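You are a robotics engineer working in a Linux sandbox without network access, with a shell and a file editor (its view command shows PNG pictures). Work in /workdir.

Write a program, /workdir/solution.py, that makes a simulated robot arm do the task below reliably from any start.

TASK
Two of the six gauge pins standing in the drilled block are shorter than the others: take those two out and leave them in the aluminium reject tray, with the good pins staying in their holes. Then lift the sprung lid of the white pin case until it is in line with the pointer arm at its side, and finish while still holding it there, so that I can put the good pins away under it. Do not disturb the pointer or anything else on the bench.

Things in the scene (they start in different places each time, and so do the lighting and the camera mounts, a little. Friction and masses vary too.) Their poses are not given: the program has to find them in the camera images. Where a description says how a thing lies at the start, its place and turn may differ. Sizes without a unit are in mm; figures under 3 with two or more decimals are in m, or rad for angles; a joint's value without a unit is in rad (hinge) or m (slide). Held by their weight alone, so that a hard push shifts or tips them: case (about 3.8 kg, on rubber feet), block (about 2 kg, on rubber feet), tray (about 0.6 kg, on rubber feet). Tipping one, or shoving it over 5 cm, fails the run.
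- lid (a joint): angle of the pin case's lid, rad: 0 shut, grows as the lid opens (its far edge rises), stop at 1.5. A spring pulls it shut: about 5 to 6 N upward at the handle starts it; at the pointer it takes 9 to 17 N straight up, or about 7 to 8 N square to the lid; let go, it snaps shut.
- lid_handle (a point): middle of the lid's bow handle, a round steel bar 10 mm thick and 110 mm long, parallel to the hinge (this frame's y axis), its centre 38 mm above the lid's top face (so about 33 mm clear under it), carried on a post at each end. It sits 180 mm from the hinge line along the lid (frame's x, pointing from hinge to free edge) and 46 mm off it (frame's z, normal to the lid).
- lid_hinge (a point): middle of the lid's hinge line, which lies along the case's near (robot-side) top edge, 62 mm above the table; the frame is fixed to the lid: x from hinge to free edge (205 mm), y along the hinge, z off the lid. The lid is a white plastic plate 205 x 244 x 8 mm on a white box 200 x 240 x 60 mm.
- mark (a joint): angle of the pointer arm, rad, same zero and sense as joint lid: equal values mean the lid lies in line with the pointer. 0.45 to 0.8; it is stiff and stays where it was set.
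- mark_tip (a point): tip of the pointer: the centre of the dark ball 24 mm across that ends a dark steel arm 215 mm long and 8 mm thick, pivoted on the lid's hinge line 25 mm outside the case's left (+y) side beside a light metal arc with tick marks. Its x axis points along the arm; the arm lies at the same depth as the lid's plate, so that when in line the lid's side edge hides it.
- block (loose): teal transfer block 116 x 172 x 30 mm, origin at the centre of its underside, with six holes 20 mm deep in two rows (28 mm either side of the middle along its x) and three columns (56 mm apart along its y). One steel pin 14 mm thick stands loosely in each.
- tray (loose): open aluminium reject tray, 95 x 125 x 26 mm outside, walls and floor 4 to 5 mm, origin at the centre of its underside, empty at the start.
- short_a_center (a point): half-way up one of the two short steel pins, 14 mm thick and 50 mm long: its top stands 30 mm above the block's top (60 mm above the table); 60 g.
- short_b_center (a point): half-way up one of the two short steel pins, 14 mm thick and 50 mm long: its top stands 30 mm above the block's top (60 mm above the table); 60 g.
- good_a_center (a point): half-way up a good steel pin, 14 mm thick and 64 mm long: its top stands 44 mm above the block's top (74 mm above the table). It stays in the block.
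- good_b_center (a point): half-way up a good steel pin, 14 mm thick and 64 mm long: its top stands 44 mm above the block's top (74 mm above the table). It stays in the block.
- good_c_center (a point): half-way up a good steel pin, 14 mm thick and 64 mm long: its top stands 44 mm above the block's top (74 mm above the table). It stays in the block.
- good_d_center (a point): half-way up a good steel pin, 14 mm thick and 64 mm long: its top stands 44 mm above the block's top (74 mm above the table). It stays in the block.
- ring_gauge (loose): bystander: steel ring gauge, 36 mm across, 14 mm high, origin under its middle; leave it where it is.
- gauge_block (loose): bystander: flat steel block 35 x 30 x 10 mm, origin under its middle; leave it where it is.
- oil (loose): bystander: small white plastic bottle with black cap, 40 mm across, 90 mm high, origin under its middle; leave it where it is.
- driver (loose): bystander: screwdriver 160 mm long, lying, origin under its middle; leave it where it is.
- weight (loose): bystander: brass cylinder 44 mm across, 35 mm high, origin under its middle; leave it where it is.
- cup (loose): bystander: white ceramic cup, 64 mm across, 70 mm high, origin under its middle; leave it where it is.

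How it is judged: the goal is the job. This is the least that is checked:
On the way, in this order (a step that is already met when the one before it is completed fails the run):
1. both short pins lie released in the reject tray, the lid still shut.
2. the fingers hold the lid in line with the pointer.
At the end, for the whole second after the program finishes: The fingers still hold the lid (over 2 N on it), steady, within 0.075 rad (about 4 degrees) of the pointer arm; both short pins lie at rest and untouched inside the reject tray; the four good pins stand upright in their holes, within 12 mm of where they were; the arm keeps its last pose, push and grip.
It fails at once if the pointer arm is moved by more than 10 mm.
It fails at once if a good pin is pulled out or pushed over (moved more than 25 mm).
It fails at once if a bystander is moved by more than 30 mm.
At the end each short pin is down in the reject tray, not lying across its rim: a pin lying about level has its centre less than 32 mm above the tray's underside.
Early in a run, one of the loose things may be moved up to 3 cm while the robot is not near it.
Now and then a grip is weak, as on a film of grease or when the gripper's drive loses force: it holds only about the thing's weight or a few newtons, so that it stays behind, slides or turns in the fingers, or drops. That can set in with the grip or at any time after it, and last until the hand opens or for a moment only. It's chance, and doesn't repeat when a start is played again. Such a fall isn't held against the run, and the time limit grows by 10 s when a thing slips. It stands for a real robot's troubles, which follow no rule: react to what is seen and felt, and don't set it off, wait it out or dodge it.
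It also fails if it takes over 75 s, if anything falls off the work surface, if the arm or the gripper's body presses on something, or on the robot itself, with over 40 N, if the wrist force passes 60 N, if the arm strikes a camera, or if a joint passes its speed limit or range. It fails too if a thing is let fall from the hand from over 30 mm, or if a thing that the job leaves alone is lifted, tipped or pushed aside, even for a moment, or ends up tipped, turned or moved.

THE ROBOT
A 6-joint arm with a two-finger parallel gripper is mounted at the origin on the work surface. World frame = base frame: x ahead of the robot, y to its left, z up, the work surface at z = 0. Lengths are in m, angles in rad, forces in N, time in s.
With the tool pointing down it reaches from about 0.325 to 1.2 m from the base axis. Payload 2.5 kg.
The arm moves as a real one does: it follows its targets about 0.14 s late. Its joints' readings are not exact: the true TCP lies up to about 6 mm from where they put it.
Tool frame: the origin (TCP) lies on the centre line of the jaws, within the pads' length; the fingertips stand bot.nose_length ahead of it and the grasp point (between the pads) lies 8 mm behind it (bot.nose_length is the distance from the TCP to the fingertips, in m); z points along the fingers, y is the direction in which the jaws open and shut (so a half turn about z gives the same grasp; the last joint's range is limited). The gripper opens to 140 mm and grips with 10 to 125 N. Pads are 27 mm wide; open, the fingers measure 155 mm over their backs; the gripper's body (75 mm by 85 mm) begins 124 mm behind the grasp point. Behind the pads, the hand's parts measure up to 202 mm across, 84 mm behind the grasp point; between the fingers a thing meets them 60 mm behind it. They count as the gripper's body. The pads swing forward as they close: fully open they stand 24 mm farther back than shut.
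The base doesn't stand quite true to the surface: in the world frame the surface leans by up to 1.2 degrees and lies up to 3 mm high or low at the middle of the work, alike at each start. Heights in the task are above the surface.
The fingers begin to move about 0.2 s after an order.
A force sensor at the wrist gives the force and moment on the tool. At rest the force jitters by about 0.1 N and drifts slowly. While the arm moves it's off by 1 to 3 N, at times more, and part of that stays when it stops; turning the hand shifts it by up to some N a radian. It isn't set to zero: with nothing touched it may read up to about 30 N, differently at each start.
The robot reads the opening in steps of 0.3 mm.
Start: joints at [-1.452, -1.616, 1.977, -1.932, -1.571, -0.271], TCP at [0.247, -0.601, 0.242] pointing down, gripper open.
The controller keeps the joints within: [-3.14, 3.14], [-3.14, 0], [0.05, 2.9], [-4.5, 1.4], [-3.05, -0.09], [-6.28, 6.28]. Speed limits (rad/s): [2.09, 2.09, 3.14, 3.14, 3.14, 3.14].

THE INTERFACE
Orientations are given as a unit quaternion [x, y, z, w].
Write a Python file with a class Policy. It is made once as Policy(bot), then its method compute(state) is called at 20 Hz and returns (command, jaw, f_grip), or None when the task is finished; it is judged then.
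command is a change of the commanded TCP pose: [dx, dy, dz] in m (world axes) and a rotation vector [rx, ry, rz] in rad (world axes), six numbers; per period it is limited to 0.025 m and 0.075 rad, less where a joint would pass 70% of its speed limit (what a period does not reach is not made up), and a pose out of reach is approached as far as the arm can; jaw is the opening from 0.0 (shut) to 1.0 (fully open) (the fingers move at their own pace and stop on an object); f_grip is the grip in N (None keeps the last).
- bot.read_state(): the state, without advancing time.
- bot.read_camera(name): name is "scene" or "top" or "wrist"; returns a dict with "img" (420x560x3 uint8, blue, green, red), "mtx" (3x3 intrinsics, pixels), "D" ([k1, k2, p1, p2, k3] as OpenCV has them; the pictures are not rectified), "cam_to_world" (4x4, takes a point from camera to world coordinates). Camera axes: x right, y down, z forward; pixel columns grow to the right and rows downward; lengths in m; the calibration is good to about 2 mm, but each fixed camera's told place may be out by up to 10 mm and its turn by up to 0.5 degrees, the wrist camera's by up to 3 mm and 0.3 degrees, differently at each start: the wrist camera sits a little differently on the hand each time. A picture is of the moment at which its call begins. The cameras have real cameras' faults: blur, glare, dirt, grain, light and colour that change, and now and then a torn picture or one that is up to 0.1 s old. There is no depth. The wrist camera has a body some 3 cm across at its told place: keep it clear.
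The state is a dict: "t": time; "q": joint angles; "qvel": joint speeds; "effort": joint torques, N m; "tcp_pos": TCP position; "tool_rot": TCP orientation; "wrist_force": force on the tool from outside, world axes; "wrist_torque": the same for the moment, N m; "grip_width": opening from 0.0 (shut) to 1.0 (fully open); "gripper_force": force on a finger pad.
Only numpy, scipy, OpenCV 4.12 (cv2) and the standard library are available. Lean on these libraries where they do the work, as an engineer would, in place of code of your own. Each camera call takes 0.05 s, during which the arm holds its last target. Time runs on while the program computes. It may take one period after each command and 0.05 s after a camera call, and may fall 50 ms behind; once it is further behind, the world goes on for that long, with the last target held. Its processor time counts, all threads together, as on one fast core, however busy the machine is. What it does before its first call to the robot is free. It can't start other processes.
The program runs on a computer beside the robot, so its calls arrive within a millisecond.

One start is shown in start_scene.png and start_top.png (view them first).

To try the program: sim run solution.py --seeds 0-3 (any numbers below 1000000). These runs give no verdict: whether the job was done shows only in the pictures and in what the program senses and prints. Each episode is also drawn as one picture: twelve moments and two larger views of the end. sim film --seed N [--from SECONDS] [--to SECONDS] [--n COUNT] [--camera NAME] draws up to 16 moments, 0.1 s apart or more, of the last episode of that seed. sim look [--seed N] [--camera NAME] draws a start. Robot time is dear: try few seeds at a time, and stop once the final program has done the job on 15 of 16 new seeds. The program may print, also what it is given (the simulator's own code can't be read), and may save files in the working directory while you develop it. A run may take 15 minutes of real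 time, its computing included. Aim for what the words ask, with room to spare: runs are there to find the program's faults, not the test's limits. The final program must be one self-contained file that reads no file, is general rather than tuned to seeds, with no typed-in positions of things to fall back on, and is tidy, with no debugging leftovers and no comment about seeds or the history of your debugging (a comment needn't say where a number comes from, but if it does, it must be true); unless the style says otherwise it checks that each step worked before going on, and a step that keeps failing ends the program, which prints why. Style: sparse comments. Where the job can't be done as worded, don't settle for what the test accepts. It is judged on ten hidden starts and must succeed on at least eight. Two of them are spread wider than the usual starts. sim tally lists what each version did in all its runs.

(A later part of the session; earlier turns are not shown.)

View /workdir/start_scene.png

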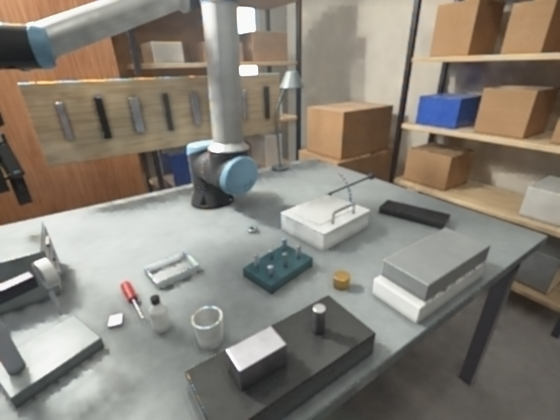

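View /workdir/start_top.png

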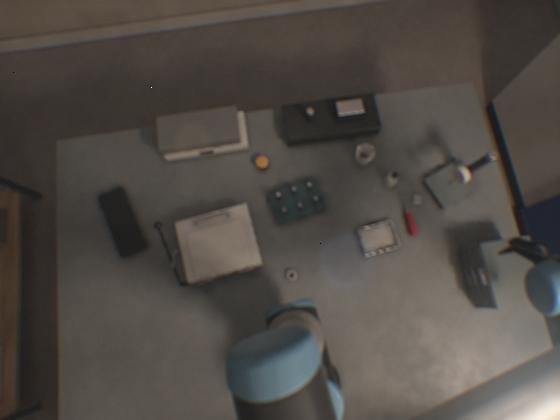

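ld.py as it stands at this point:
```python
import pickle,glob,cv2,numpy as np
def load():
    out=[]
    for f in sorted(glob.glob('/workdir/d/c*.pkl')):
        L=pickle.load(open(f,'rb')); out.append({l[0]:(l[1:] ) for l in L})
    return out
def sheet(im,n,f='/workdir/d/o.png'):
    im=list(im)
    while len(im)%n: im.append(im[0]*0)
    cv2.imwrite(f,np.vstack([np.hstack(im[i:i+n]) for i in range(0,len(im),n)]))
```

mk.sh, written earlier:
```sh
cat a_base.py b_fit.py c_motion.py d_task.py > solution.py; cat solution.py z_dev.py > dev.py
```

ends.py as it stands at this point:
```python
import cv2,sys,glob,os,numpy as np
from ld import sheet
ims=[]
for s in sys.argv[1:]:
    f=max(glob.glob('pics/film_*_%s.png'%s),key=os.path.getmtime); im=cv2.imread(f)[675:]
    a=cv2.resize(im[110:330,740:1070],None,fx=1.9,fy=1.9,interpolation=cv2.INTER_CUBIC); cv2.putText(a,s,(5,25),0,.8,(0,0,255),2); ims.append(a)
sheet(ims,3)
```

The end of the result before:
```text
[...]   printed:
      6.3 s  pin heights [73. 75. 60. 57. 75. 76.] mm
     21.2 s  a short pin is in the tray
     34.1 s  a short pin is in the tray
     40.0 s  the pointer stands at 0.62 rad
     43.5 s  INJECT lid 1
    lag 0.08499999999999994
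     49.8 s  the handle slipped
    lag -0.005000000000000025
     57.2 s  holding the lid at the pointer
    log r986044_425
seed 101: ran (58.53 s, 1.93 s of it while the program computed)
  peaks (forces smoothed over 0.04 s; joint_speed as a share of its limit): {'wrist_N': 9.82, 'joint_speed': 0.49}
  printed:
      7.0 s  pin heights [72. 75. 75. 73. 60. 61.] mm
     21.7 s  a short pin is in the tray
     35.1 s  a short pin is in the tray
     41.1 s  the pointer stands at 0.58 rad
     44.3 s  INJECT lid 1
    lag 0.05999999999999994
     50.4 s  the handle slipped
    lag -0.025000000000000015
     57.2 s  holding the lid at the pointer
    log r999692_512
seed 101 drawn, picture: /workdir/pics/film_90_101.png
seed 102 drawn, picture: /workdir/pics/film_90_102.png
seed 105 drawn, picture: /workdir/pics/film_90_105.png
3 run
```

```bash
cd /workdir; sed -n 1,600p solution.py
```

```text
"""Reject the two short gauge pins into the tray, then hold the case's lid in line with its pointer."""
from itertools import combinations

import cv2
import numpy as np
from scipy.optimize import minimize
from scipy.spatial.transform import Rotation as Rot

cv2.setNumThreads(1)

DT = 0.05
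STROKE, PAD_WIDTH, FINGER = 0.140, 0.027, 0.0075
UP = np.array([0.0, 0.0, 1.0])
BENCH = ((0.25, 0.82), (-0.50, 0.60))
PLAN_RES = 0.004
MAX_LEAN = np.radians(1.2)

BLOCK_SIZE, BLOCK_TOP = (0.116, 0.172), 0.030
HOLES = np.array([(x, y, 0.0) for x in (-0.028, 0.028) for y in (-0.056, 0.0, 0.056)])
PIN_R, SHORT_LEN, SHORT_TOP, GOOD_TOP = 0.007, 0.050, 0.060, 0.074
TRAY_SIZE, TRAY_TOP, TRAY_WALL = (0.095, 0.125), 0.026, 0.0045
LID_SIZE, LID_TOP = (0.205, 0.244), 0.070
HINGE = np.array([-0.1025, 0.0, 0.062])
HANDLE = np.array([0.180, 0.0, 0.046])
BAR_R, BAR_LEN = 0.005, 0.110
POINTER_LEN, POINTER_Y, POINTER_Z, POINTER_R, BALL_R = 0.215, 0.145, 0.004, 0.004, 0.012

TRIES = 3
SLOTS = np.array([(0.0, 0.022, 0.0), (0.0, -0.022, 0.0)])
CARRY, SLACK = 0.155, 0.012
PIN_JAW, PIN_GRIP, PIN_DEPTH = 0.22, 15.0, 0.022
BAR_JAW, BAR_GRIP, BAR_DEPTH, HAND_LEAN = 0.25, 60.0, 0.023, 0.3

# What the hand covers in the wrist picture, pixels: fully open, and nearly shut.
OPEN_HAND = np.array([(70, 420), (122, 264), (168, 244), (212, 220), (224, 224), (224, 264), (212, 280),
                      (280, 320), (380, 320), (402, 288), (370, 258), (370, 220), (384, 220), (445, 258),
                      (495, 264), (560, 340), (560, 420)])
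NARROW_HAND = np.array([(105, 420), (115, 365), (232, 248), (254, 234), (266, 214), (324, 214), (346, 244),
                        (380, 248), (560, 360), (560, 420)])


class Failure(Exception):
    pass


def unit(v):
    return v / np.linalg.norm(v, axis=-1, keepdims=True)


def yawed(yaw):
    return Rot.from_rotvec(UP * yaw)


def tool_down(yaw):
    """Tool pointing down, its x axis (the camera's side) heading along yaw."""
    return yawed(yaw) * Rot.from_rotvec([np.pi, 0, 0])


def attitude(pose):
    """A pose is (x, y, z, yaw, roll), roll being the bench's lean about the world's x axis."""
    return Rot.from_euler("zx", pose[..., 3:5])


def place(pose, pts):
    """Points of an object at pose, in the world; a stack of poses gives a stack of results."""
    origin = pose[:3] if pose.ndim == 1 else pose[:, None, :3]
    return np.asarray(pts) @ np.swapaxes(attitude(pose).as_matrix(), -1, -2) + origin


def covers(pose, size, pts):
    """Which world points lie over the rectangle of that size centred on pose."""
    local = (pts - pose[:3]) @ attitude(pose).as_matrix()
    return (np.abs(local[..., :2]) < np.divide(size, 2)).all(-1)


class View:
    """One calibrated picture."""

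    def __init__(self, shots, hidden=None):
        shot = shots[-1]
        self.img = np.median([cv2.medianBlur(s["img"], 3) for s in shots], 0).astype(np.float32)
        self.grey = cv2.GaussianBlur(brightness(self.img), (0, 0), 0.7)
        self.clear = np.ones(self.grey.shape, np.float32)
        if hidden is not None:
            cv2.fillPoly(self.clear, [hidden], 0)
        self.K, self.D = np.asarray(shot["mtx"]), np.asarray(shot["D"])
        T = np.asarray(shot["cam_to_world"])
        self.R, self.eye = T[:3, :3], T[:3, 3]

    def project(self, pts):
        c = (pts - self.eye) @ self.R
        xy = c[..., :2] / np.maximum(c[..., 2:], 1e-3)
        if self.D.any():
            k1, k2, p1, p2, k3 = self.D
            x, y = xy[..., 0], xy[..., 1]
            r2 = x * x + y * y
            s = 1 + r2 * (k1 + r2 * (k2 + r2 * k3))
            xy = np.stack([x * s + 2 * p1 * x * y + p2 * (r2 + 2 * x * x),
                           y * s + 2 * p2 * x * y + p1 * (r2 + 2 * y * y)], -1)
        return xy * self.K[[0, 1], [0, 1]] + self.K[:2, 2]

    def sample(self, layer, pts):
        """An image layer read at a 2-D array of world points."""
        return cv2.remap(layer, self.project(pts).astype(np.float32), None, cv2.INTER_LINEAR)

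    def contrast(self, light, dark):
        """How clearly each light point is brighter than its dark partner, -1 to 1; 0 where hidden."""
        d = self.sample(self.grey, light) - self.sample(self.grey, dark)
        return d / (np.abs(d) + 0.12) * self.sample(self.clear, light) * self.sample(self.clear, dark)


def plan_grid(xs, ys, z):
    X, Y = np.meshgrid(xs, ys, indexing="ij")
    return np.dstack([X, Y, np.full_like(X, z)])


def brightness(img):
    return np.log(img.mean(2) + 12)


def tealness(img):
    t = np.log((img[..., 0] + img[..., 1]) / 2 + 6) - np.log(img[..., 2] + 6)
    return t - np.median(t)


def rectangle_map(feature, size, signed):
    """Per cell of a plan view, how well a rectangle's four sides are outlined around it, and at what yaw."""
    half = np.rint(np.array(size) / 2 / PLAN_RES).astype(int)
    feature, shape = cv2.GaussianBlur(feature, (0, 0), 0.7), feature.shape
    yaws, scores = np.arange(-0.9, 0.901, 0.06), []
    for yaw in yaws:
        M = cv2.getRotationMatrix2D((shape[0] / 2, shape[1] / 2), -np.degrees(yaw), 1)
        g = np.gradient(cv2.warpAffine(feature, M, shape, borderMode=cv2.BORDER_REPLICATE))
        score = 1
        for k in (0, 1):
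            length = 2 * half[1 - k] - 3
            for s in (-1, 1):
                e = np.maximum((-s * g[k] if signed else np.abs(g[k])) - np.abs(g[1 - k]), 0)
                side = cv2.blur(e / (e + 0.04), (length, 1) if k == 0 else (1, length))
                score = score * np.roll(side + 0.05, -int(s * half[k]), k)
        scores.append(cv2.warpAffine(score, M, shape, flags=cv2.WARP_INVERSE_MAP | cv2.INTER_LINEAR))
    return np.max(scores, 0) ** 0.25, yaws[np.argmax(scores, 0)]


def vote(grid, maps, free):
    """The pose best supported by both cameras' maps, read from the first unless that is much the weaker there."""
    window = np.ones((11, 11), np.uint8)
    support = sum(cv2.dilate(score * free, window) for score, _ in maps) / len(maps)
    near = cv2.dilate((support == support.max()).astype(np.uint8), window) * free
    first, second = ((score * near).max() for score, _ in maps)
    score, yaw = maps[int(first < 0.6 * second)]
    cell = np.unravel_index((score * near).argmax(), free.shape)
    return np.array([*grid[cell], yaw[cell], 0.0]), support.max()


def survey(views):
    """Rough block and case, and candidates for the tray, from the top and scene cameras; each is (pose, support)."""
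    span = np.arange(-0.66, 0.66, PLAN_RES)
    grid = plan_grid(span + np.mean(BENCH[0]), span + np.mean(BENCH[1]), 0.0)
    free = np.all([(grid[..., k] > lo) & (grid[..., k] < hi) for k, (lo, hi) in enumerate(BENCH)], 0)
    blocks, cases, trays = [], [], []
    for view in views:
        grey, teal = (view.sample(layer, grid + UP * BLOCK_TOP) for layer in (view.grey, tealness(view.img)))
        tint = np.maximum(cv2.blur(teal, (25, 25)) - cv2.blur(teal, (75, 75)), 0) * free
        score, yaw = rectangle_map(teal - grey, BLOCK_SIZE, True)
        blocks.append((score * np.sqrt(tint / (tint.max() + 1e-9)), yaw))
        cases.append(rectangle_map(view.sample(view.grey, grid + UP * LID_TOP), LID_SIZE, True))
        grey = view.sample(view.grey, grid + UP * TRAY_TOP)
        darkest = cv2.erode(cv2.blur(grey, (7, 7)), np.ones((9, 13), np.uint8))
        light = np.clip(1.6 + 3 * (darkest - cv2.blur(grey, (45, 53))), 0.01, 1)
        score, yaw = rectangle_map(grey, np.subtract(TRAY_SIZE, TRAY_WALL), False)
        trays.append((score * light ** 0.25, yaw))
    block = vote(grid, blocks, free)
    free &= ~covers(block[0], np.add(BLOCK_SIZE, 0.07), grid)
    case = vote(grid, cases, free)
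    # Pins are carried low, so the tray has to be on the block's side of the case.
    free &= (grid[..., 1] - case[0][1]) * (block[0][1] - case[0][1]) > 0
    free &= ~covers(case[0], np.add(LID_SIZE, 0.09), grid)
    candidates = []
    for _ in range(4):
        candidates.append(vote(grid, trays, free))
        free &= ~covers(candidates[-1][0], (0.12, 0.12), grid)
    return block, case, candidates


def search(score, centre, *ranges):
    """Best parameters on a grid around centre; each range is (index, reach, step)."""
    axes = [[c] for c in centre]
    for i, reach, step in ranges:
        axes[i] = centre[i] + step * np.arange(-round(reach / step), round(reach / step) + 1)
    grid = np.stack(np.meshgrid(*axes, indexing="ij"), -1).reshape(-1, len(axes))
    return grid[np.concatenate([score(c) for c in np.array_split(grid, len(grid) // 4000 + 1)]).argmax()]


def polish(score, start, steps):
    """Local maximum of score over the parameters whose step is not zero, and its value."""
    basis = np.diag(steps)[np.flatnonzero(steps)]
    simplex = np.vstack([np.zeros(len(basis)), np.eye(len(basis))])
    fit = minimize(lambda u: -score((start + u @ basis)[None])[0], simplex[0], method="Nelder-Mead",
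                   options=dict(initial_simplex=simplex, xatol=0.05, fatol=1e-3, maxfev=160))
    return start + fit.x @ basis, -fit.fun


def outline(size, z, inset=0.0, count=10, extent=0.8):
    """Points along the four sides of a rectangle."""
    hx, hy = np.array(size) / 2
    t = np.linspace(-extent, extent, count)
    return np.array([(s * (hx - inset), v * hy, z) for s in (-1, 1) for v in t]
                    + [(v * hx, s * (hy - inset), z) for s in (-1, 1) for v in t])


def disc_response(view, radius):
    """Per pixel, how well a bright disc of that radius (pixels, across and down) is centred there."""
    red = cv2.GaussianBlur(np.log(view.img[..., 2] + 15), (0, 0), 0.9)
    gy, gx = np.gradient(red)
    norm = (np.hypot(gx, gy) + 0.05) / np.maximum(view.clear, 1e-6)
    y, x = np.mgrid[-13:14, -13:14] / np.array(radius)[::-1, None, None]
    r = np.hypot(x, y) + 1e-9
    ring = np.exp(-0.5 * ((r - 1) / 0.18) ** 2)
    ring /= ring.sum()
    return -cv2.filter2D(gx / norm, -1, ring * x / r) - cv2.filter2D(gy / norm, -1, ring * y / r)


def disc_finder(views, near):
    """A function that rates world points as centres of a pin's bright end face."""
    layers = [disc_response(v, np.diag(v.K)[:2] * PIN_R / np.linalg.norm(near - v.eye)) for v in views]
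    return lambda pts: sum(v.sample(f, pts) for v, f in zip(views, layers)) / len(views)


def locate_pins(views, block):
    """Block pose, the six pin tops in the world, and how clearly each was seen."""
    discs = disc_finder(views, block[:3] + UP * GOOD_TOP)
    res = 0.002
    xs, ys = (block[k] + np.arange(-0.16, 0.16, res) for k in (0, 1))
    peak = np.max([discs(plan_grid(xs, ys, z)) for z in np.arange(0.040, 0.092, 0.003)], 0)
    peak = cv2.GaussianBlur(peak, (0, 0), 0.8)

    def pattern(poses):
        cells = (place(poses, HOLES)[..., :2] - [xs[0], ys[0]]) / res
        return cv2.remap(peak, cells[..., ::-1].astype(np.float32), None, cv2.INTER_LINEAR).mean(1)

    def top_score(pts):
        return discs(pts[None])[0]

    fits = []
    for hole in place(search(pattern, block, (0, 0.075, 0.003), (1, 0.075, 0.003), (3, 0.32, 0.04)), HOLES):
        rough = search(top_score, np.r_[hole[:2], 0.067], (0, 0.005, 0.001), (1, 0.005, 0.001), (2, 0.027, 0.0015))
        fits.append(polish(top_score, rough, [0.001] * 3))
    tops, clarity = map(np.array, zip(*fits))
    middle = tops.mean(0)
    yaw = np.angle(np.vdot(HOLES[:, :2] @ [1, 1j], (tops - middle)[:, :2] @ [1, 1j]))
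    return np.r_[middle - UP * (2 * SHORT_TOP + 4 * GOOD_TOP) / 6, yaw, 0.0], tops, clarity


def shortest_pair(heights):
    """Indices of the two short pins, or None unless one choice explains the heights clearly best."""
    y, misfit = HOLES[:, 1], {}
    for pair in combinations(range(6), 2):
        error = heights - np.where(np.isin(range(6), pair), SHORT_TOP, GOOD_TOP)
        misfit[pair] = np.std(error - y * np.clip(error @ y / (y @ y), -0.05, 0.05))
    best, second = sorted(misfit, key=misfit.get)[:2]
    return best if misfit[best] < min(0.004, 0.65 * misfit[second]) else None


def track_block(view, block, tops):
    """Block pose from one picture, given the pin tops in its frame, and how clearly each top shows."""
    discs = disc_finder([view], block[:3] + UP * GOOD_TOP)

    def score(poses):
        return discs(place(poses, tops)).mean(1)

    rough = search(score, block, (0, 0.036, 0.002), (1, 0.036, 0.002), (3, 0.18, 0.03))
    pose, _ = polish(score, rough, [0.001, 0.001, 0, 0.01, 0])
    wobble = plan_grid(*[np.linspace(-0.002, 0.002, 5)] * 2, 0.0).reshape(-1, 3)
    return pose, discs(place(pose, tops)[:, None] + wobble).max(1)


def locate_tray(view, tray, reach=0.045):
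    """The tray's rim is a line lighter than the bench outside it and than the wall inside it."""
    rim, inner, outer = (outline(TRAY_SIZE, TRAY_TOP, d, 6) for d in (TRAY_WALL / 2, TRAY_WALL + 0.002, -0.002))

    def score(poses):
        on = place(poses, rim)
        sides = sum(view.contrast(on, place(poses, off)) for off in (inner, outer)).reshape(-1, 4, 6).mean(2)
        return np.sqrt(np.maximum(sides / 2 + 0.05, 0)).mean(1) ** 2

    rough = search(score, tray, (0, reach, 0.003), (1, reach, 0.003), (3, 0.2, 0.05))
    return polish(score, rough, [0.002, 0.002, 0, 0.03, 0])


def heading(yaw):
    return np.stack([np.cos(yaw), np.sin(yaw), np.zeros_like(yaw)], -1)


def upright(yaw):
    """The equivalent yaw, by half turns, that is nearest to straight ahead."""
    return (yaw + np.pi / 2) % np.pi - np.pi / 2


def lying_score(view, pins):
    """The ridge (x, y, z, yaw) of a fallen pin shows as a light stripe with dark flanks that stops at its ends."""
    centre, axis = pins[:, None, :3], heading(pins[:, None, 3])
    line = centre + axis * np.linspace(-0.02, 0.02, 5)[:, None]
    side = unit(np.cross(axis, centre - view.eye)) * PIN_R
    flanks = np.array([view.contrast(line, line + s * side).mean(1) for s in (-1, 1)])
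    ends = axis * [[-1], [1]]
    stops = view.contrast(centre + 0.021 * ends, centre + 0.028 * ends).mean(1)
    return 0.4 * flanks.min(0) + 0.35 * flanks.mean(0) + 0.25 * stops


def change(before, after):
    """Fine-scale difference between two pictures from one pose."""
    d = after.grey - before.grey
    return cv2.GaussianBlur(np.abs(d - cv2.GaussianBlur(d, (0, 0), 12)), (0, 0), 1.5) * after.clear


def find_fallen(before, after, block, tray):
    """The likeliest pin lying where none lay before, and its rating."""
    middle = (block + tray) / 2
    grid = plan_grid(*(middle[k] + np.arange(-0.33, 0.33, 0.003) for k in (0, 1)), block[2] + 2 * PIN_R)
    grid[..., 2] += BLOCK_TOP * covers(block, BLOCK_SIZE, grid) + TRAY_WALL * covers(tray, TRAY_SIZE, grid)
    spots = grid.reshape(-1, 3)[np.argsort(after.sample(change(before, after), grid), axis=None)[-1500:]]
    pins = np.vstack([np.c_[spots, np.full(len(spots), yaw)] for yaw in np.arange(-8, 8) * np.pi / 16])
    novelty = lying_score(after, pins) - np.maximum(lying_score(before, pins), 0)
    return pins[novelty.argmax()], novelty.max()


def locate_fallen(views, pin):
    def score(pins):
        return sum(lying_score(v, pins) for v in views) / len(views)

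    rough = search(score, pin, (0, 0.014, 0.002), (1, 0.014, 0.002), (2, 0.024, 0.006), (3, 0.2, 0.1))
    return polish(score, rough, [0.001, 0.001, 0.003, 0.05])


def plan_grasp(pin, obstacles):
    """Roomiest hold on a fallen pin, across it or by its ends: hand position, yaw, span gripped, clearance."""
    options = []
    for turn, span, reach, penalty in ((0.0, 2 * PIN_R, 0.020, 0.0), (np.pi / 2, SHORT_LEN, 0.010, 0.004)):
        yaw = upright(pin[3] + turn)
        for shift in np.linspace(-reach, reach, 21):
            at = pin[:3] + shift * heading(yaw)
            local = np.abs(yawed(-yaw).apply(obstacles - at)[:, :2])
            room = (local - [PAD_WIDTH / 2, (span + SLACK) / 2 + FINGER]).max(1).min()
            options.append((min(room, 0.006) - 0.1 * abs(shift) - penalty, at, yaw, span, room))
    return max(options, key=lambda o: o[0])[1:]


def swing(angle):
    """The lid's turn in the case's frame."""
    return Rot.from_euler("y", -np.asarray(angle))


def on_lid(params, pts):
    """World positions of points given in the lid's frame; each row of params is a case pose and an angle."""
    local = pts @ np.swapaxes(swing(params[:, 5]).as_matrix(), 1, 2) + HINGE
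    return place(params, local)


def rod_score(view, axis, radius):
    """How clearly a dark rod runs through each row of points."""
    side = unit(np.cross(axis[:, -1:] - axis[:, :1], axis - view.eye))
    return sum(view.contrast(axis + s * (radius + 0.002) * side, axis + s * (radius - 0.002) * side).mean(1)
               for s in (-1, 1)) / 2


def lid_edges(params):
    """Points just inside and just outside the lid's outline."""
    shift = [LID_SIZE[0] / 2, 0, 0]
    return [on_lid(params, outline(LID_SIZE, LID_TOP - HINGE[2], d, 16) + shift) for d in (0.002, -0.002)]


def case_score(views, poses):
    params = np.c_[poses, np.zeros(len(poses))]
    inner, outer = lid_edges(params)
    bar = on_lid(params, HANDLE + np.outer(np.linspace(-0.4, 0.4, 6), [0, BAR_LEN, 0]))
    return sum(0.75 * v.contrast(inner, outer).mean(1) + 0.25 * rod_score(v, bar, BAR_R) for v in views) / len(views)


def pointer_score(views, params):
    arm = on_lid(params, np.array([(x, POINTER_Y, POINTER_Z) for x in np.linspace(0.03, 0.19, 16)]))
    ball = on_lid(params, np.array([(POINTER_LEN, POINTER_Y, POINTER_Z)]))
    t = np.linspace(0, 2 * np.pi, 20, endpoint=False)[:, None]
    total = 0
    for v in views:
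        a = unit(np.cross(ball - v.eye, v.R[:, 1]))
        ring = a * np.cos(t) + np.cross(unit(ball - v.eye), a) * np.sin(t)
        total += v.contrast(ball + (BALL_R + 0.002) * ring, ball + (BALL_R - 0.002) * ring).mean(1)
        total += rod_score(v, arm, POINTER_R)
    return total / len(views) / 2


def locate_case(views, case, block):
    """Pose of the shut case, leaning as its height over the block's shows, and how clearly it was seen."""
    def score(poses):
        return case_score(views, poses)

    pose = search(score, case, (0, 0.040, 0.004), (1, 0.040, 0.004), (3, 0.09, 0.03))
    pose = search(score, pose, (0, 0.004, 0.002), (1, 0.004, 0.002), (2, 0.009, 0.003), (3, 0.015, 0.015))
    for _ in range(2):
        pose[4] = np.clip((pose[2] - block[2]) / (pose[1] - block[1]), -MAX_LEAN, MAX_LEAN)
        pose, clarity = polish(score, pose, [0.001, 0.001, 0.002, 0.007, 0])
    return pose, clarity


def read_pointer(views, case):
    """The pointer's angle, allowing the case a little play sideways, and how clearly it was seen."""
    def score(params):
        return pointer_score(views, params)

    rough = search(score, np.r_[case, 0.625], (0, 0.001, 0.001), (1, 0.002, 0.002), (5, 0.3, 0.008))
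    fit, clarity = polish(score, rough, [0, 0, 0, 0, 0, 0.005])
    return fit[5], clarity


def lid_lag(shut, held, case, target):
    """How far the lid's free edge is seen to lie below the pointer's angle; None if it cannot be made out."""
    def shifted(shifts, angle):
        return np.c_[case[:3] + shifts @ shut.R[:, :2].T, np.tile([*case[3:], angle], (len(shifts), 1))]

    def fit(shifts):
        edges = np.abs(shut.contrast(*lid_edges(shifted(shifts, 0.0)))).mean(1)
        return edges + pointer_score([shut], shifted(shifts, target))

    # The fixed camera is a little out of true: shift the model across its line of sight onto the shut case.
    shift, _ = polish(fit, search(fit, np.zeros(2), (0, 0.026, 0.002), (1, 0.026, 0.001)), [0.001, 0.001])
    lags = np.arange(-0.06, 0.15, 0.005)
    params = np.vstack([shifted(shift[None], target - lag) for lag in lags])
    edge = np.array([(LID_SIZE[0], y, POINTER_Z) for y in np.linspace(0.0, 0.11, 20)])
    middle, above, below = (on_lid(params, edge + UP * z) for z in (0.0, 0.009, -0.009))
    ridge = np.minimum(held.contrast(middle, above).mean(1), held.contrast(middle, below).mean(1))
    return lags[ridge.argmax()] if ridge.max() > 0.3 else None


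def ease(seconds):
    """Fractions of a move, one per period: constant speed with smooth ends."""
    rate = np.convolve(np.ones(int(seconds / DT) + 1), np.hanning(9)[1:-1])
    return np.cumsum(rate) / rate.sum()


def compliance(load):
    """The step by which to give way to a load in one period."""
    size = np.linalg.norm(load)
    return load / max(size, 1e-9) * np.clip(size - 2.0, 0, 15) * 2e-5


class Arm:
    """Motion primitives; each is a generator that yields one command per period."""

    def __init__(self, bot):
        self.bot = bot
        self.state = bot.read_state()
        self.pos = np.array(self.state["tcp_pos"])
        self.rot = Rot.from_quat(self.state["tool_rot"])
        self.jaw, self.grip = 1.0, 20.0
        T = np.asarray(bot.read_camera("wrist")["cam_to_world"])
        self.cam_pos = self.rot.inv().apply(T[:3, 3] - self.pos)
        self.cam_rot = self.rot.inv() * Rot.from_matrix(T[:3, :3])

    @property
    def tcp(self):
        return np.array(self.state["tcp_pos"])

    @property
    def force(self):
        return np.array(self.state["wrist_force"])

    @property
    def width(self):
        return self.state["grip_width"] * STROKE

    def step(self, pos=None, rot=None):
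        pos = self.pos if pos is None else np.array(pos)
        rot = self.rot if rot is None else rot
        command = np.r_[pos - self.pos, (rot * self.rot.inv()).as_rotvec()]
        self.pos, self.rot = pos, rot
        yield command, self.jaw, self.grip

    def wait(self, seconds):
        for _ in range(round(seconds / DT)):
            yield from self.step()

    def move(self, pos, rot=None, speed=0.42, stop=None):
        """Straight line with smooth ends; returns True if stop() cut it short."""
        p0, r0 = self.pos, self.rot
        turn = np.zeros(3) if rot is None else (rot * r0.inv()).as_rotvec()
        for s in ease(max(np.linalg.norm(pos - p0) / speed, np.linalg.norm(turn) / 1.2)):
            yield from self.step(p0 + s * (pos - p0), Rot.from_rotvec(s * turn) * r0)
            if stop and stop():
                return True
        return False

    def halt(self):
        """Take the target back to where the lagging arm is now."""
        pos = self.tcp
        for _ in range(4):
            gap = pos - self.pos
            yield from self.step(self.pos + gap * min(1.0, 0.024 / (np.linalg.norm(gap) + 1e-9)))

    def settle(self):
        """Wait for rest, and make up whatever the controller cut from the commands."""
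        for _ in range(3):
            yield from self.wait(0.15)
            for _ in range(20):
                if np.abs(self.state["qvel"]).max() < 0.012:
                    break
                yield from self.step()
            pos, rot = self.pos, self.rot
            now = Rot.from_quat(self.state["tool_rot"])
            if np.linalg.norm(pos - self.tcp) < 0.0015 and (rot * now.inv()).magnitude() < 0.006:
                return
            self.pos, self.rot = self.tcp, now
            yield from self.move(pos, rot)
        raise Failure("the arm does not reach its pose")

    def go(self, pos, rot, jaw):
        """Travel through free space, and come to rest with the fingers at jaw."""
        self.jaw, rest = jaw, self.force
        if (yield from self.move(pos, rot, stop=lambda: np.linalg.norm(self.force - rest) > 20)):
            yield from self.halt()
            raise Failure("the hand ran into something")
        yield from self.settle()
        yield from self.fingers(jaw)

    def feel(self, pos, speed, limit):
        """Move to pos, but halt and return True on meeting more than limit newtons."""
        rest, ahead = self.force, unit(pos - self.pos)

        def met():
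            return (rest - self.force) @ ahead > limit

        touched = yield from self.move(pos, speed=speed, stop=met)
        for _ in range(4):
            touched = touched or met()
            if not touched:
                yield from self.step()
        if touched:
            yield from self.halt()
        return touched

    def touch_down(self, level, above, below):
        """Descend to contact, which is expected between above and below level."""
        if not (yield from self.feel(level + UP * above, 0.03, 4.0)):
            yield from self.feel(level - UP * below, 0.007, 3.0)

    def fingers(self, jaw):
        """Set the opening and, unless the hand is to stay shut, wait until the fingers arrive."""
        self.jaw = jaw
        for _ in range(50):
            if jaw == 0 or abs(self.state["grip_width"] - jaw) < 0.02:
                return
            yield from self.step()
        raise Failure("the fingers do not move")

    def clamp(self, grip, rest):
        """Shut the fingers, letting the hand centre itself on what they meet."""
        self.jaw, self.grip = 0.0, grip
        across = self.rot.apply([0, 1, 0])
        widths = []
        for i in range(40):
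            widths.append(self.width)
            side = across * ((self.force - rest) @ across)
            if i > 10 and np.ptp(widths[-4:]) < 0.0005 and (np.linalg.norm(side) < 3.0 or i > 25):
                return
            yield from self.step(self.pos + compliance(side))

    def firm(self):
        return self.state["gripper_force"] > self.grip / 2

    def holds(self, span):
        return -0.006 < self.width - span < 0.005

    def grasp(self, span, grip):
        """Grip a thing span wide, taking a fresh hold if the pads feel slack; if that fails, let go."""
        rest = self.force
        for _ in range(2):
            yield from self.clamp(grip, rest)
            if self.holds(span) and self.firm():
                return True
            yield from self.fingers((span + SLACK) / STROKE)
        return False

    def aim(self, target, distance, rot):
        """TCP position from which the camera sees target in the part of its picture that is clear of the hand."""
        ray = (rot * self.cam_rot).apply(unit(np.array([0.0, -0.15, 1.0])))
        return target - distance * ray - rot.apply(self.cam_pos)


class Policy:
    def __init__(self, bot):
        self.bot = bot
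        self.arm = Arm(bot)
        self.block = self.case = self.tray = None
        self.tops = self.present = self.overlook = None
        self.script = self.run()

    def compute(self, state):
        self.arm.state = state
        try:
            return next(self.script, None)
```

```bash
cd /workdir; python3 - <<'E'
s=open('a_base.py').read()
a=s.index("        xy = c[..., :2] / np.max"); b=s.index("    def sample")
s=s[:a]+'''        if self.D.any():
            pixels, _ = cv2.projectPoints(c.reshape(-1, 3), np.zeros(3), np.zeros(3), self.K, self.D)
            return pixels.reshape(*c.shape[:-1], 2)
        return c[..., :2] / np.maximum(c[..., 2:], 1e-3) * np.diag(self.K)[:2] + self.K[:2, 2]

'''+s[b:]
open('a_base.py','w').write(s)
E
sh mk.sh; sim run solution.py --seeds 2000-2007 | grep -v drawn
```

```text
seed 2000: ran (48.14 s, 1.54 s of it while the program computed)
  peaks (forces smoothed over 0.04 s; joint_speed as a share of its limit): {'wrist_N': 9.44, 'joint_speed': 0.53}
  printed:
      6.4 s  pin heights [74. 74. 62. 57. 75. 75.] mm
     21.4 s  a short pin is in the tray
     34.5 s  a short pin is in the tray
     40.4 s  the pointer stands at 0.53 rad
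     46.8 s  holding the lid at the pointer, by feel alone
seed 2001: ran (49.13 s, 1.58 s of it while the program computed)
  peaks (forces smoothed over 0.04 s; joint_speed as a share of its limit): {'wrist_N': 9.89, 'joint_speed': 0.45}
  printed:
      6.3 s  pin heights [71. 60. 76. 72. 61. 77.] mm
     20.4 s  a short pin is in the tray
     35.9 s  a short pin is in the tray
     41.4 s  the pointer stands at 0.46 rad
     47.8 s  holding the lid at the pointer
seed 2002: ran (46.26 s, 1.71 s of it while the program computed)
  peaks (forces smoothed over 0.04 s; joint_speed as a share of its limit): {'wrist_N': 10.51, 'joint_speed': 0.49}
  printed:
      6.3 s  pin heights [57. 74. 61. 72. 75. 76.] mm
     20.0 s  a short pin is in the tray
     32.3 s  a short pin is in the tray
     38.1 s  the pointer stands at 0.55 rad
     45.0 s  holding the lid at the pointer
seed 2003: ran (47.22 s, 1.62 s of it while the program computed)
  peaks (forces smoothed over 0.04 s; joint_speed as a share of its limit): {'wrist_N': 10.93, 'joint_speed': 0.41}
  printed:
      6.3 s  pin heights [70. 74. 76. 58. 60. 77.] mm
     20.0 s  a short pin is in the tray
     32.4 s  a short pin is in the tray
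     38.4 s  the pointer stands at 0.76 rad
     45.9 s  holding the lid at the pointer
seed 2004: ran (47.23 s, 1.52 s of it while the program computed)
  peaks (forces smoothed over 0.04 s; joint_speed as a share of its limit): {'wrist_N': 11.46, 'joint_speed': 0.43}
  printed:
      6.6 s  pin heights [57. 74. 77. 72. 74. 62.] mm
     20.3 s  a short pin is in the tray
     33.5 s  a short pin is in the tray
     39.5 s  the pointer stands at 0.47 rad
     45.9 s  holding the lid at the pointer
seed 2005: ran (48.35 s, 2.0 s of it while the program computed)
  peaks (forces smoothed over 0.04 s; joint_speed as a share of its limit): {'wrist_N': 18.22, 'joint_speed': 0.5}
  printed:
      6.9 s  pin heights [73. 74. 62. 72. 73. 61.] mm
     21.5 s  a short pin is in the tray
     34.5 s  a short pin is in the tray
     40.5 s  the pointer stands at 0.49 rad
     47.0 s  holding the lid at the pointer
seed 2006: ran (49.53 s, 2.23 s of it while the program computed)
  peaks (forces smoothed over 0.04 s; joint_speed as a share of its limit): {'wrist_N': 12.71, 'joint_speed': 0.5}
  printed:
      7.1 s  pin heights [58. 74. 59. 72. 76. 77.] mm
     21.7 s  a short pin is in the tray
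     35.5 s  a short pin is in the tray
     41.3 s  the pointer stands at 0.55 rad
     48.2 s  holding the lid at the pointer
seed 2007: ran (48.41 s, 1.81 s of it while the program computed)
  peaks (forces smoothed over 0.04 s; joint_speed as a share of its limit): {'wrist_N': 16.18, 'joint_speed': 0.48}
  printed:
      6.7 s  pin heights [74. 74. 61. 73. 60. 74.] mm
     21.8 s  a short pin is in the tray
     34.5 s  a short pin is in the tray
     40.5 s  the pointer stands at 0.51 rad
     47.1 s  holding the lid at the pointer
8 run
```

```bash
cd /workdir; sim run solution.py --seeds 2008-2015 | grep -v drawn; cat > ends.py <<'E'
import cv2,sys,glob,os,numpy as np
from ld import sheet
A=[];B=[]
for s in sys.argv[1:]:
    f=max(glob.glob('pics/film_*_%s.png'%s),key=os.path.getmtime); im=cv2.imread(f)[675:]
    a=cv2.resize(im[110:330,740:1070],None,fx=1.45,fy=1.45,interpolation=cv2.INTER_CUBIC); cv2.putText(a,s,(5,25),0,.8,(0,0,255),2); A.append(a)
    b=cv2.resize(im[30:270,130:430],None,fx=1.5,fy=1.5); cv2.putText(b,s,(5,25),0,.8,(0,0,255),2); cv2.drawMarker(b,(375,60),(0,0,255),0,12); B.append(b)
sheet(A,4); sheet(B,4,'d/o1.png')
E
python3 ends.py $(seq 2000 2015); sim tally
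```

View /workdir/d/o.png

View /workdir/d/o1.png

```text
seed 2008: ran (50.38 s, 2.33 s of it while the program computed)
  peaks (forces smoothed over 0.04 s; joint_speed as a share of its limit): {'wrist_N': 8.22, 'joint_speed': 0.64}
  printed:
      7.4 s  pin heights [72. 73. 77. 58. 60. 76.] mm
     22.2 s  a short pin is in the tray
     36.3 s  a short pin is in the tray
     42.0 s  the pointer stands at 0.71 rad
     49.1 s  holding the lid at the pointer
seed 2009: ran (47.23 s, 1.73 s of it while the program computed)
  peaks (forces smoothed over 0.04 s; joint_speed as a share of its limit): {'wrist_N': 9.01, 'joint_speed': 0.49}
  printed:
      6.3 s  pin heights [59. 74. 75. 58. 75. 75.] mm
     19.9 s  a short pin is in the tray
     32.4 s  a short pin is in the tray
     38.3 s  the pointer stands at 0.79 rad
     45.9 s  holding the lid at the pointer
seed 2010: ran (49.58 s, 2.63 s of it while the program computed)
  peaks (forces smoothed over 0.04 s; joint_speed as a share of its limit): {'wrist_N': 9.8, 'joint_speed': 0.55}
  printed:
      7.3 s  pin heights [56. 75. 77. 58. 73. 76.] mm
     22.1 s  a short pin is in the tray
     35.3 s  a short pin is in the tray
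     41.1 s  the pointer stands at 0.71 rad
     48.3 s  holding the lid at the pointer, by feel alone
seed 2011: ran (49.65 s, 1.6 s of it while the program computed)
  peaks (forces smoothed over 0.04 s; joint_speed as a share of its limit): {'wrist_N': 8.63, 'joint_speed': 0.52}
  printed:
      6.7 s  pin heights [73. 61. 75. 72. 75. 60.] mm
     21.2 s  a short pin is in the tray
     34.8 s  a short pin is in the tray
     40.8 s  the pointer stands at 0.74 rad
     48.4 s  holding the lid at the pointer
seed 2012: ran (47.55 s, 2.0 s of it while the program computed)
  peaks (forces smoothed over 0.04 s; joint_speed as a share of its limit): {'wrist_N': 8.52, 'joint_speed': 0.57}
  printed:
      7.2 s  pin heights [71. 61. 62. 71. 75. 76.] mm
     20.9 s  a short pin is in the tray
     33.3 s  a short pin is in the tray
     39.1 s  the pointer stands at 0.64 rad
     46.2 s  holding the lid at the pointer
seed 2013: ran (50.22 s, 1.62 s of it while the program computed)
  peaks (forces smoothed over 0.04 s; joint_speed as a share of its limit): {'wrist_N': 8.63, 'joint_speed': 0.5}
  printed:
      6.6 s  pin heights [73. 59. 73. 74. 61. 76.] mm
     22.3 s  a short pin is in the tray
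     35.7 s  a short pin is in the tray
     41.7 s  the pointer stands at 0.65 rad
     48.9 s  holding the lid at the pointer
seed 2014: ran (48.39 s, 1.84 s of it while the program computed)
  peaks (forces smoothed over 0.04 s; joint_speed as a share of its limit): {'wrist_N': 12.8, 'joint_speed': 0.51}
  printed:
      7.0 s  pin heights [58. 60. 74. 73. 74. 76.] mm
     21.3 s  a short pin is in the tray
     34.3 s  a short pin is in the tray
     40.1 s  the pointer stands at 0.58 rad
     47.1 s  holding the lid at the pointer
seed 2015: ran (49.96 s, 1.56 s of it while the program computed)
  peaks (forces smoothed over 0.04 s; joint_speed as a share of its limit): {'wrist_N': 12.31, 'joint_speed': 0.47}
  printed:
      6.7 s  pin heights [71. 59. 76. 57. 75. 77.] mm
     22.1 s  a short pin is in the tray
     35.1 s  a short pin is in the tray
     41.1 s  the pointer stands at 0.74 rad
     48.7 s  holding the lid at the pointer
8 run
version 1, probe.py: 8 runs, on seeds 0-7; peak wrist force 0 N, highest fall 0 mm, largest shift of a thing to be left alone 0 mm
version 2, collect.py: 1 runs, on seeds 0; peak wrist force 2 N, highest fall 0 mm, largest shift of a thing to be left alone 0 mm
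version 3, collect.py: 10 runs, on seeds 0-9; peak wrist force 3 N, highest fall 0 mm, largest shift of a thing to be left alone 0 mm
version 4, dev.py: 2 runs, on seeds 0-1; peak wrist force 33 N, highest fall 0 mm, largest shift of a thing to be left alone 1 mm
version 5, dev.py: 10 runs, on seeds 2-11; peak wrist force 62 N, highest fall 0 mm, largest shift of a thing to be left alone 302 mm
version 6, probe.py: 36 runs, on seeds 10-45; peak wrist force 0 N, highest fall 0 mm, largest shift of a thing to be left alone 0 mm
version 7, data.py: 4 runs, on seeds 0-1,6,8; peak wrist force 8 N, highest fall 0 mm, largest shift of a thing to be left alone 0 mm
version 8, inj.py: 4 runs, on seeds 7,11-12,17; peak wrist force 32 N, highest fall 0 mm, largest shift of a thing to be left alone 0 mm
version 9, dev.py: 12 runs, on seeds 0,11,100-109; peak wrist force 24 N, highest fall 0 mm, largest shift of a thing to be left alone 1 mm
version 10, inj.py: 3 runs, on seeds 101-102,105; peak wrist force 20 N, highest fall 0 mm, largest shift of a thing to be left alone 1 mm
version 11, solution.py as it stands: 16 runs, on seeds 2000-2015; peak wrist force 18 N, highest fall 0 mm, largest shift of a thing to be left alone 1 mm
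```

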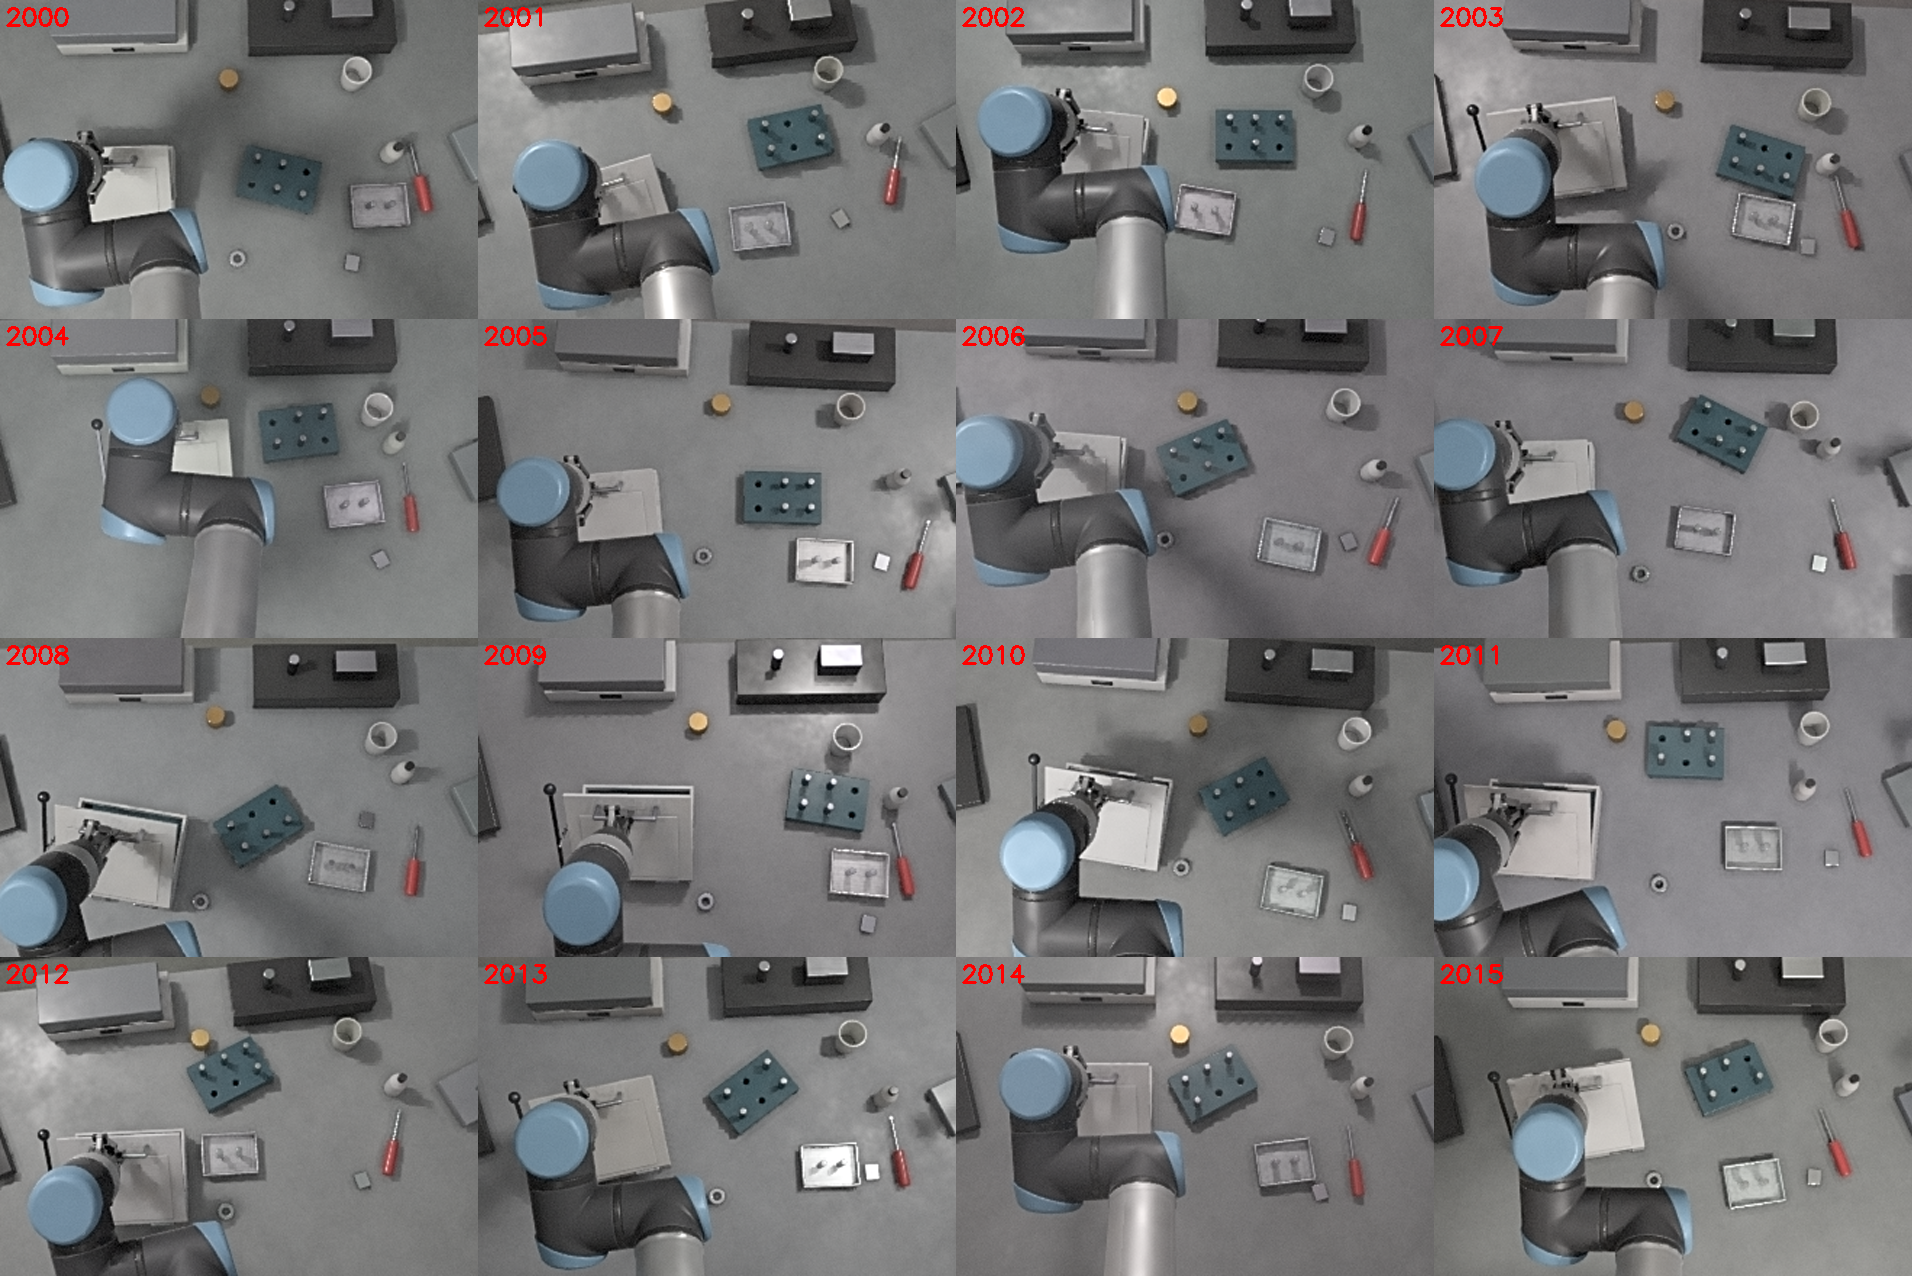

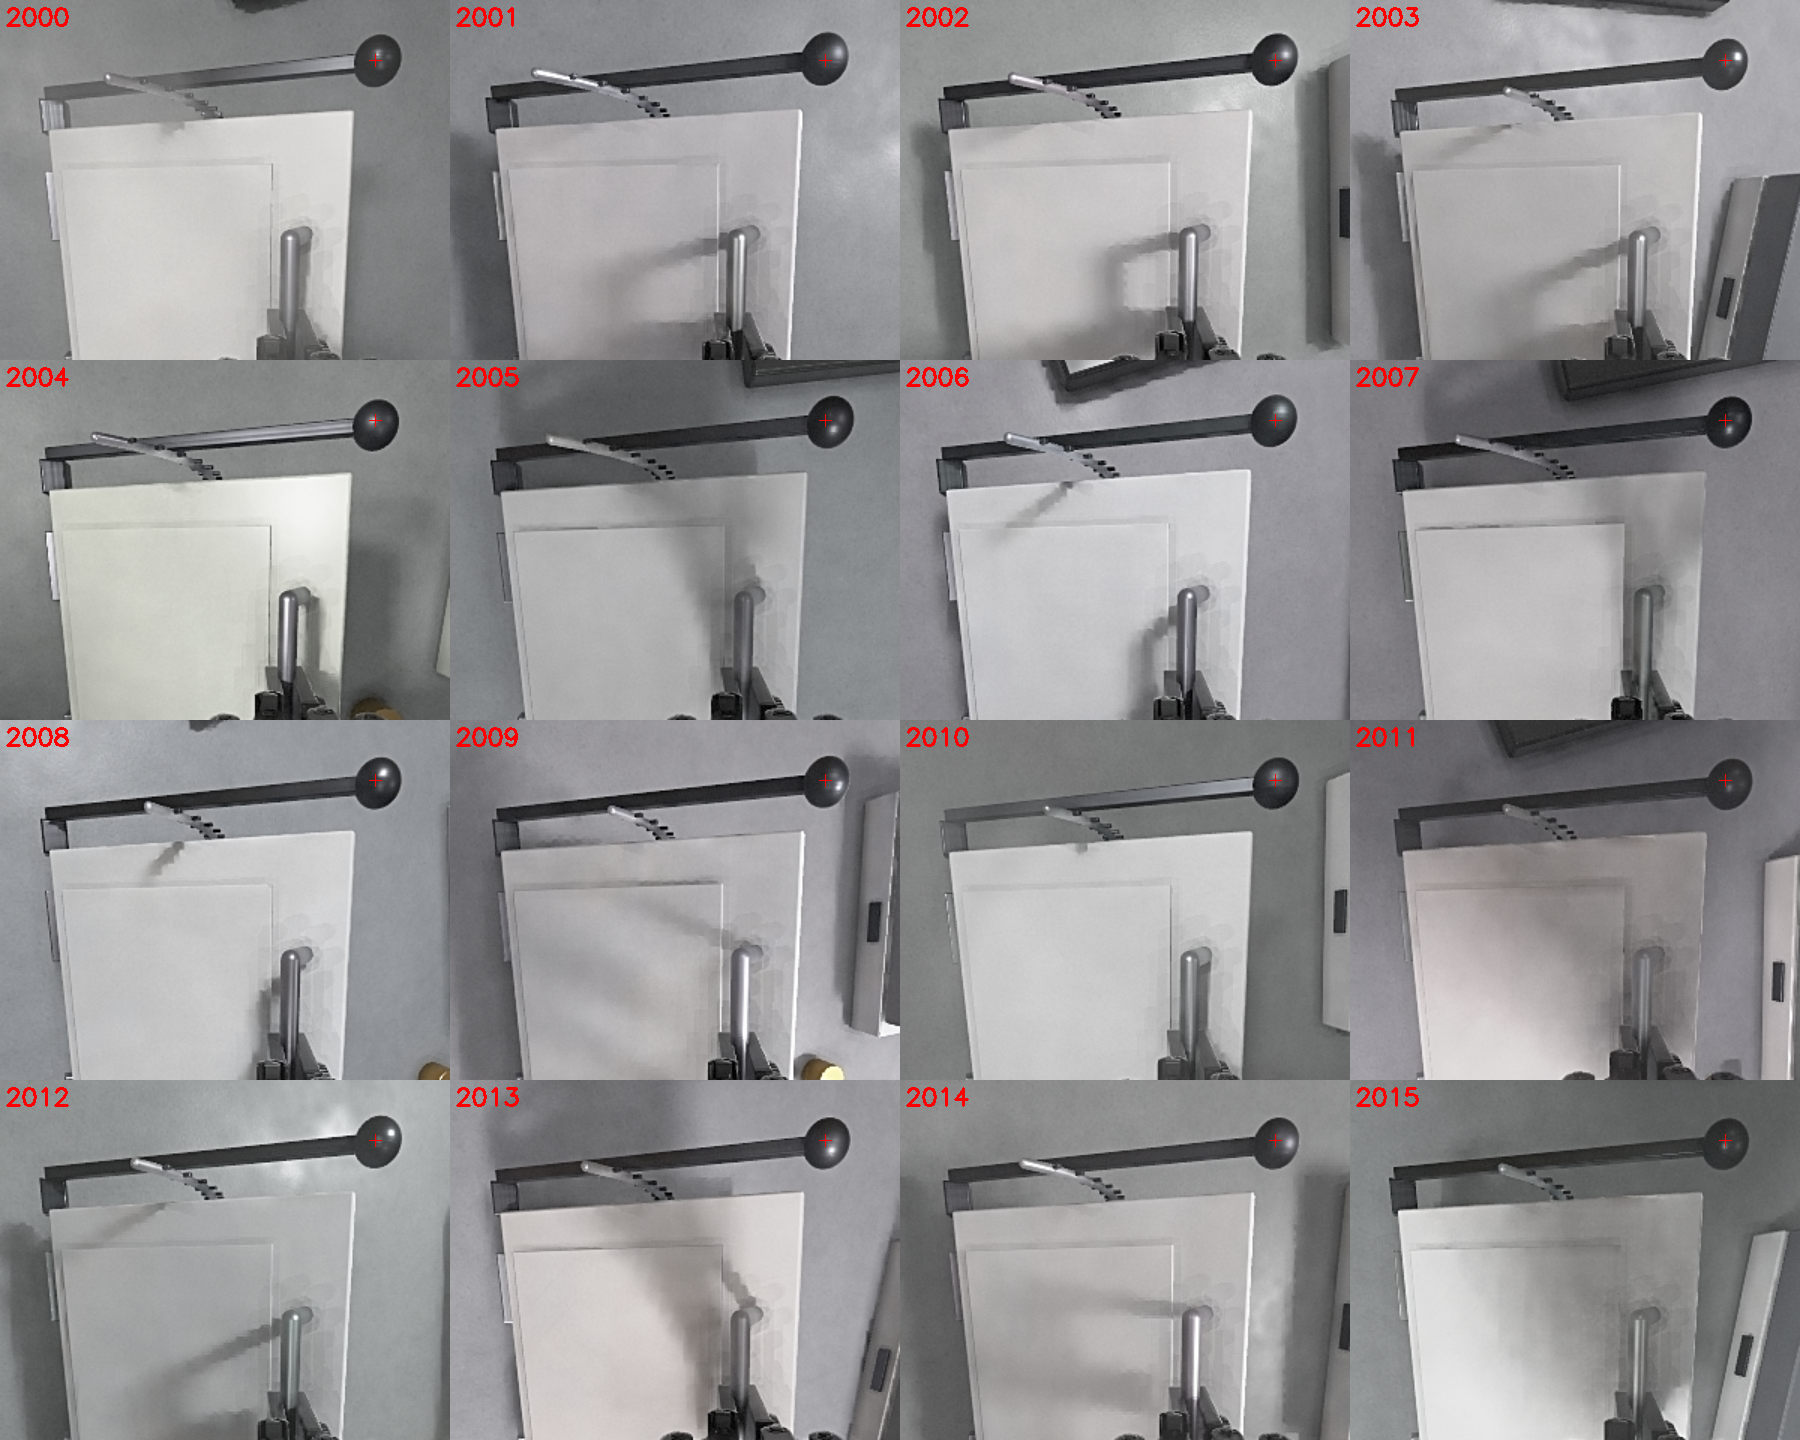

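```bash
cd /workdir; mkdir -p scratch; for f in *.py *.sh *.log d __pycache__; do [ "$f" = solution.py ] || mv "$f" scratch/ 2>/dev/null; done; ls; grep -n "print\|open(\|seed" solution.py; sim tally | tail -1
```

```text
pics
scratch
solution.py
start_scene.png
start_top.png
613:        print(f"{self.arm.state['t']:5.1f} s  {text}")
version 11, solution.py as it stands: 16 runs, on seeds 2000-2015; peak wrist force 18 N, highest fall 0 mm, largest shift of a thing to be left alone 1 mm
```

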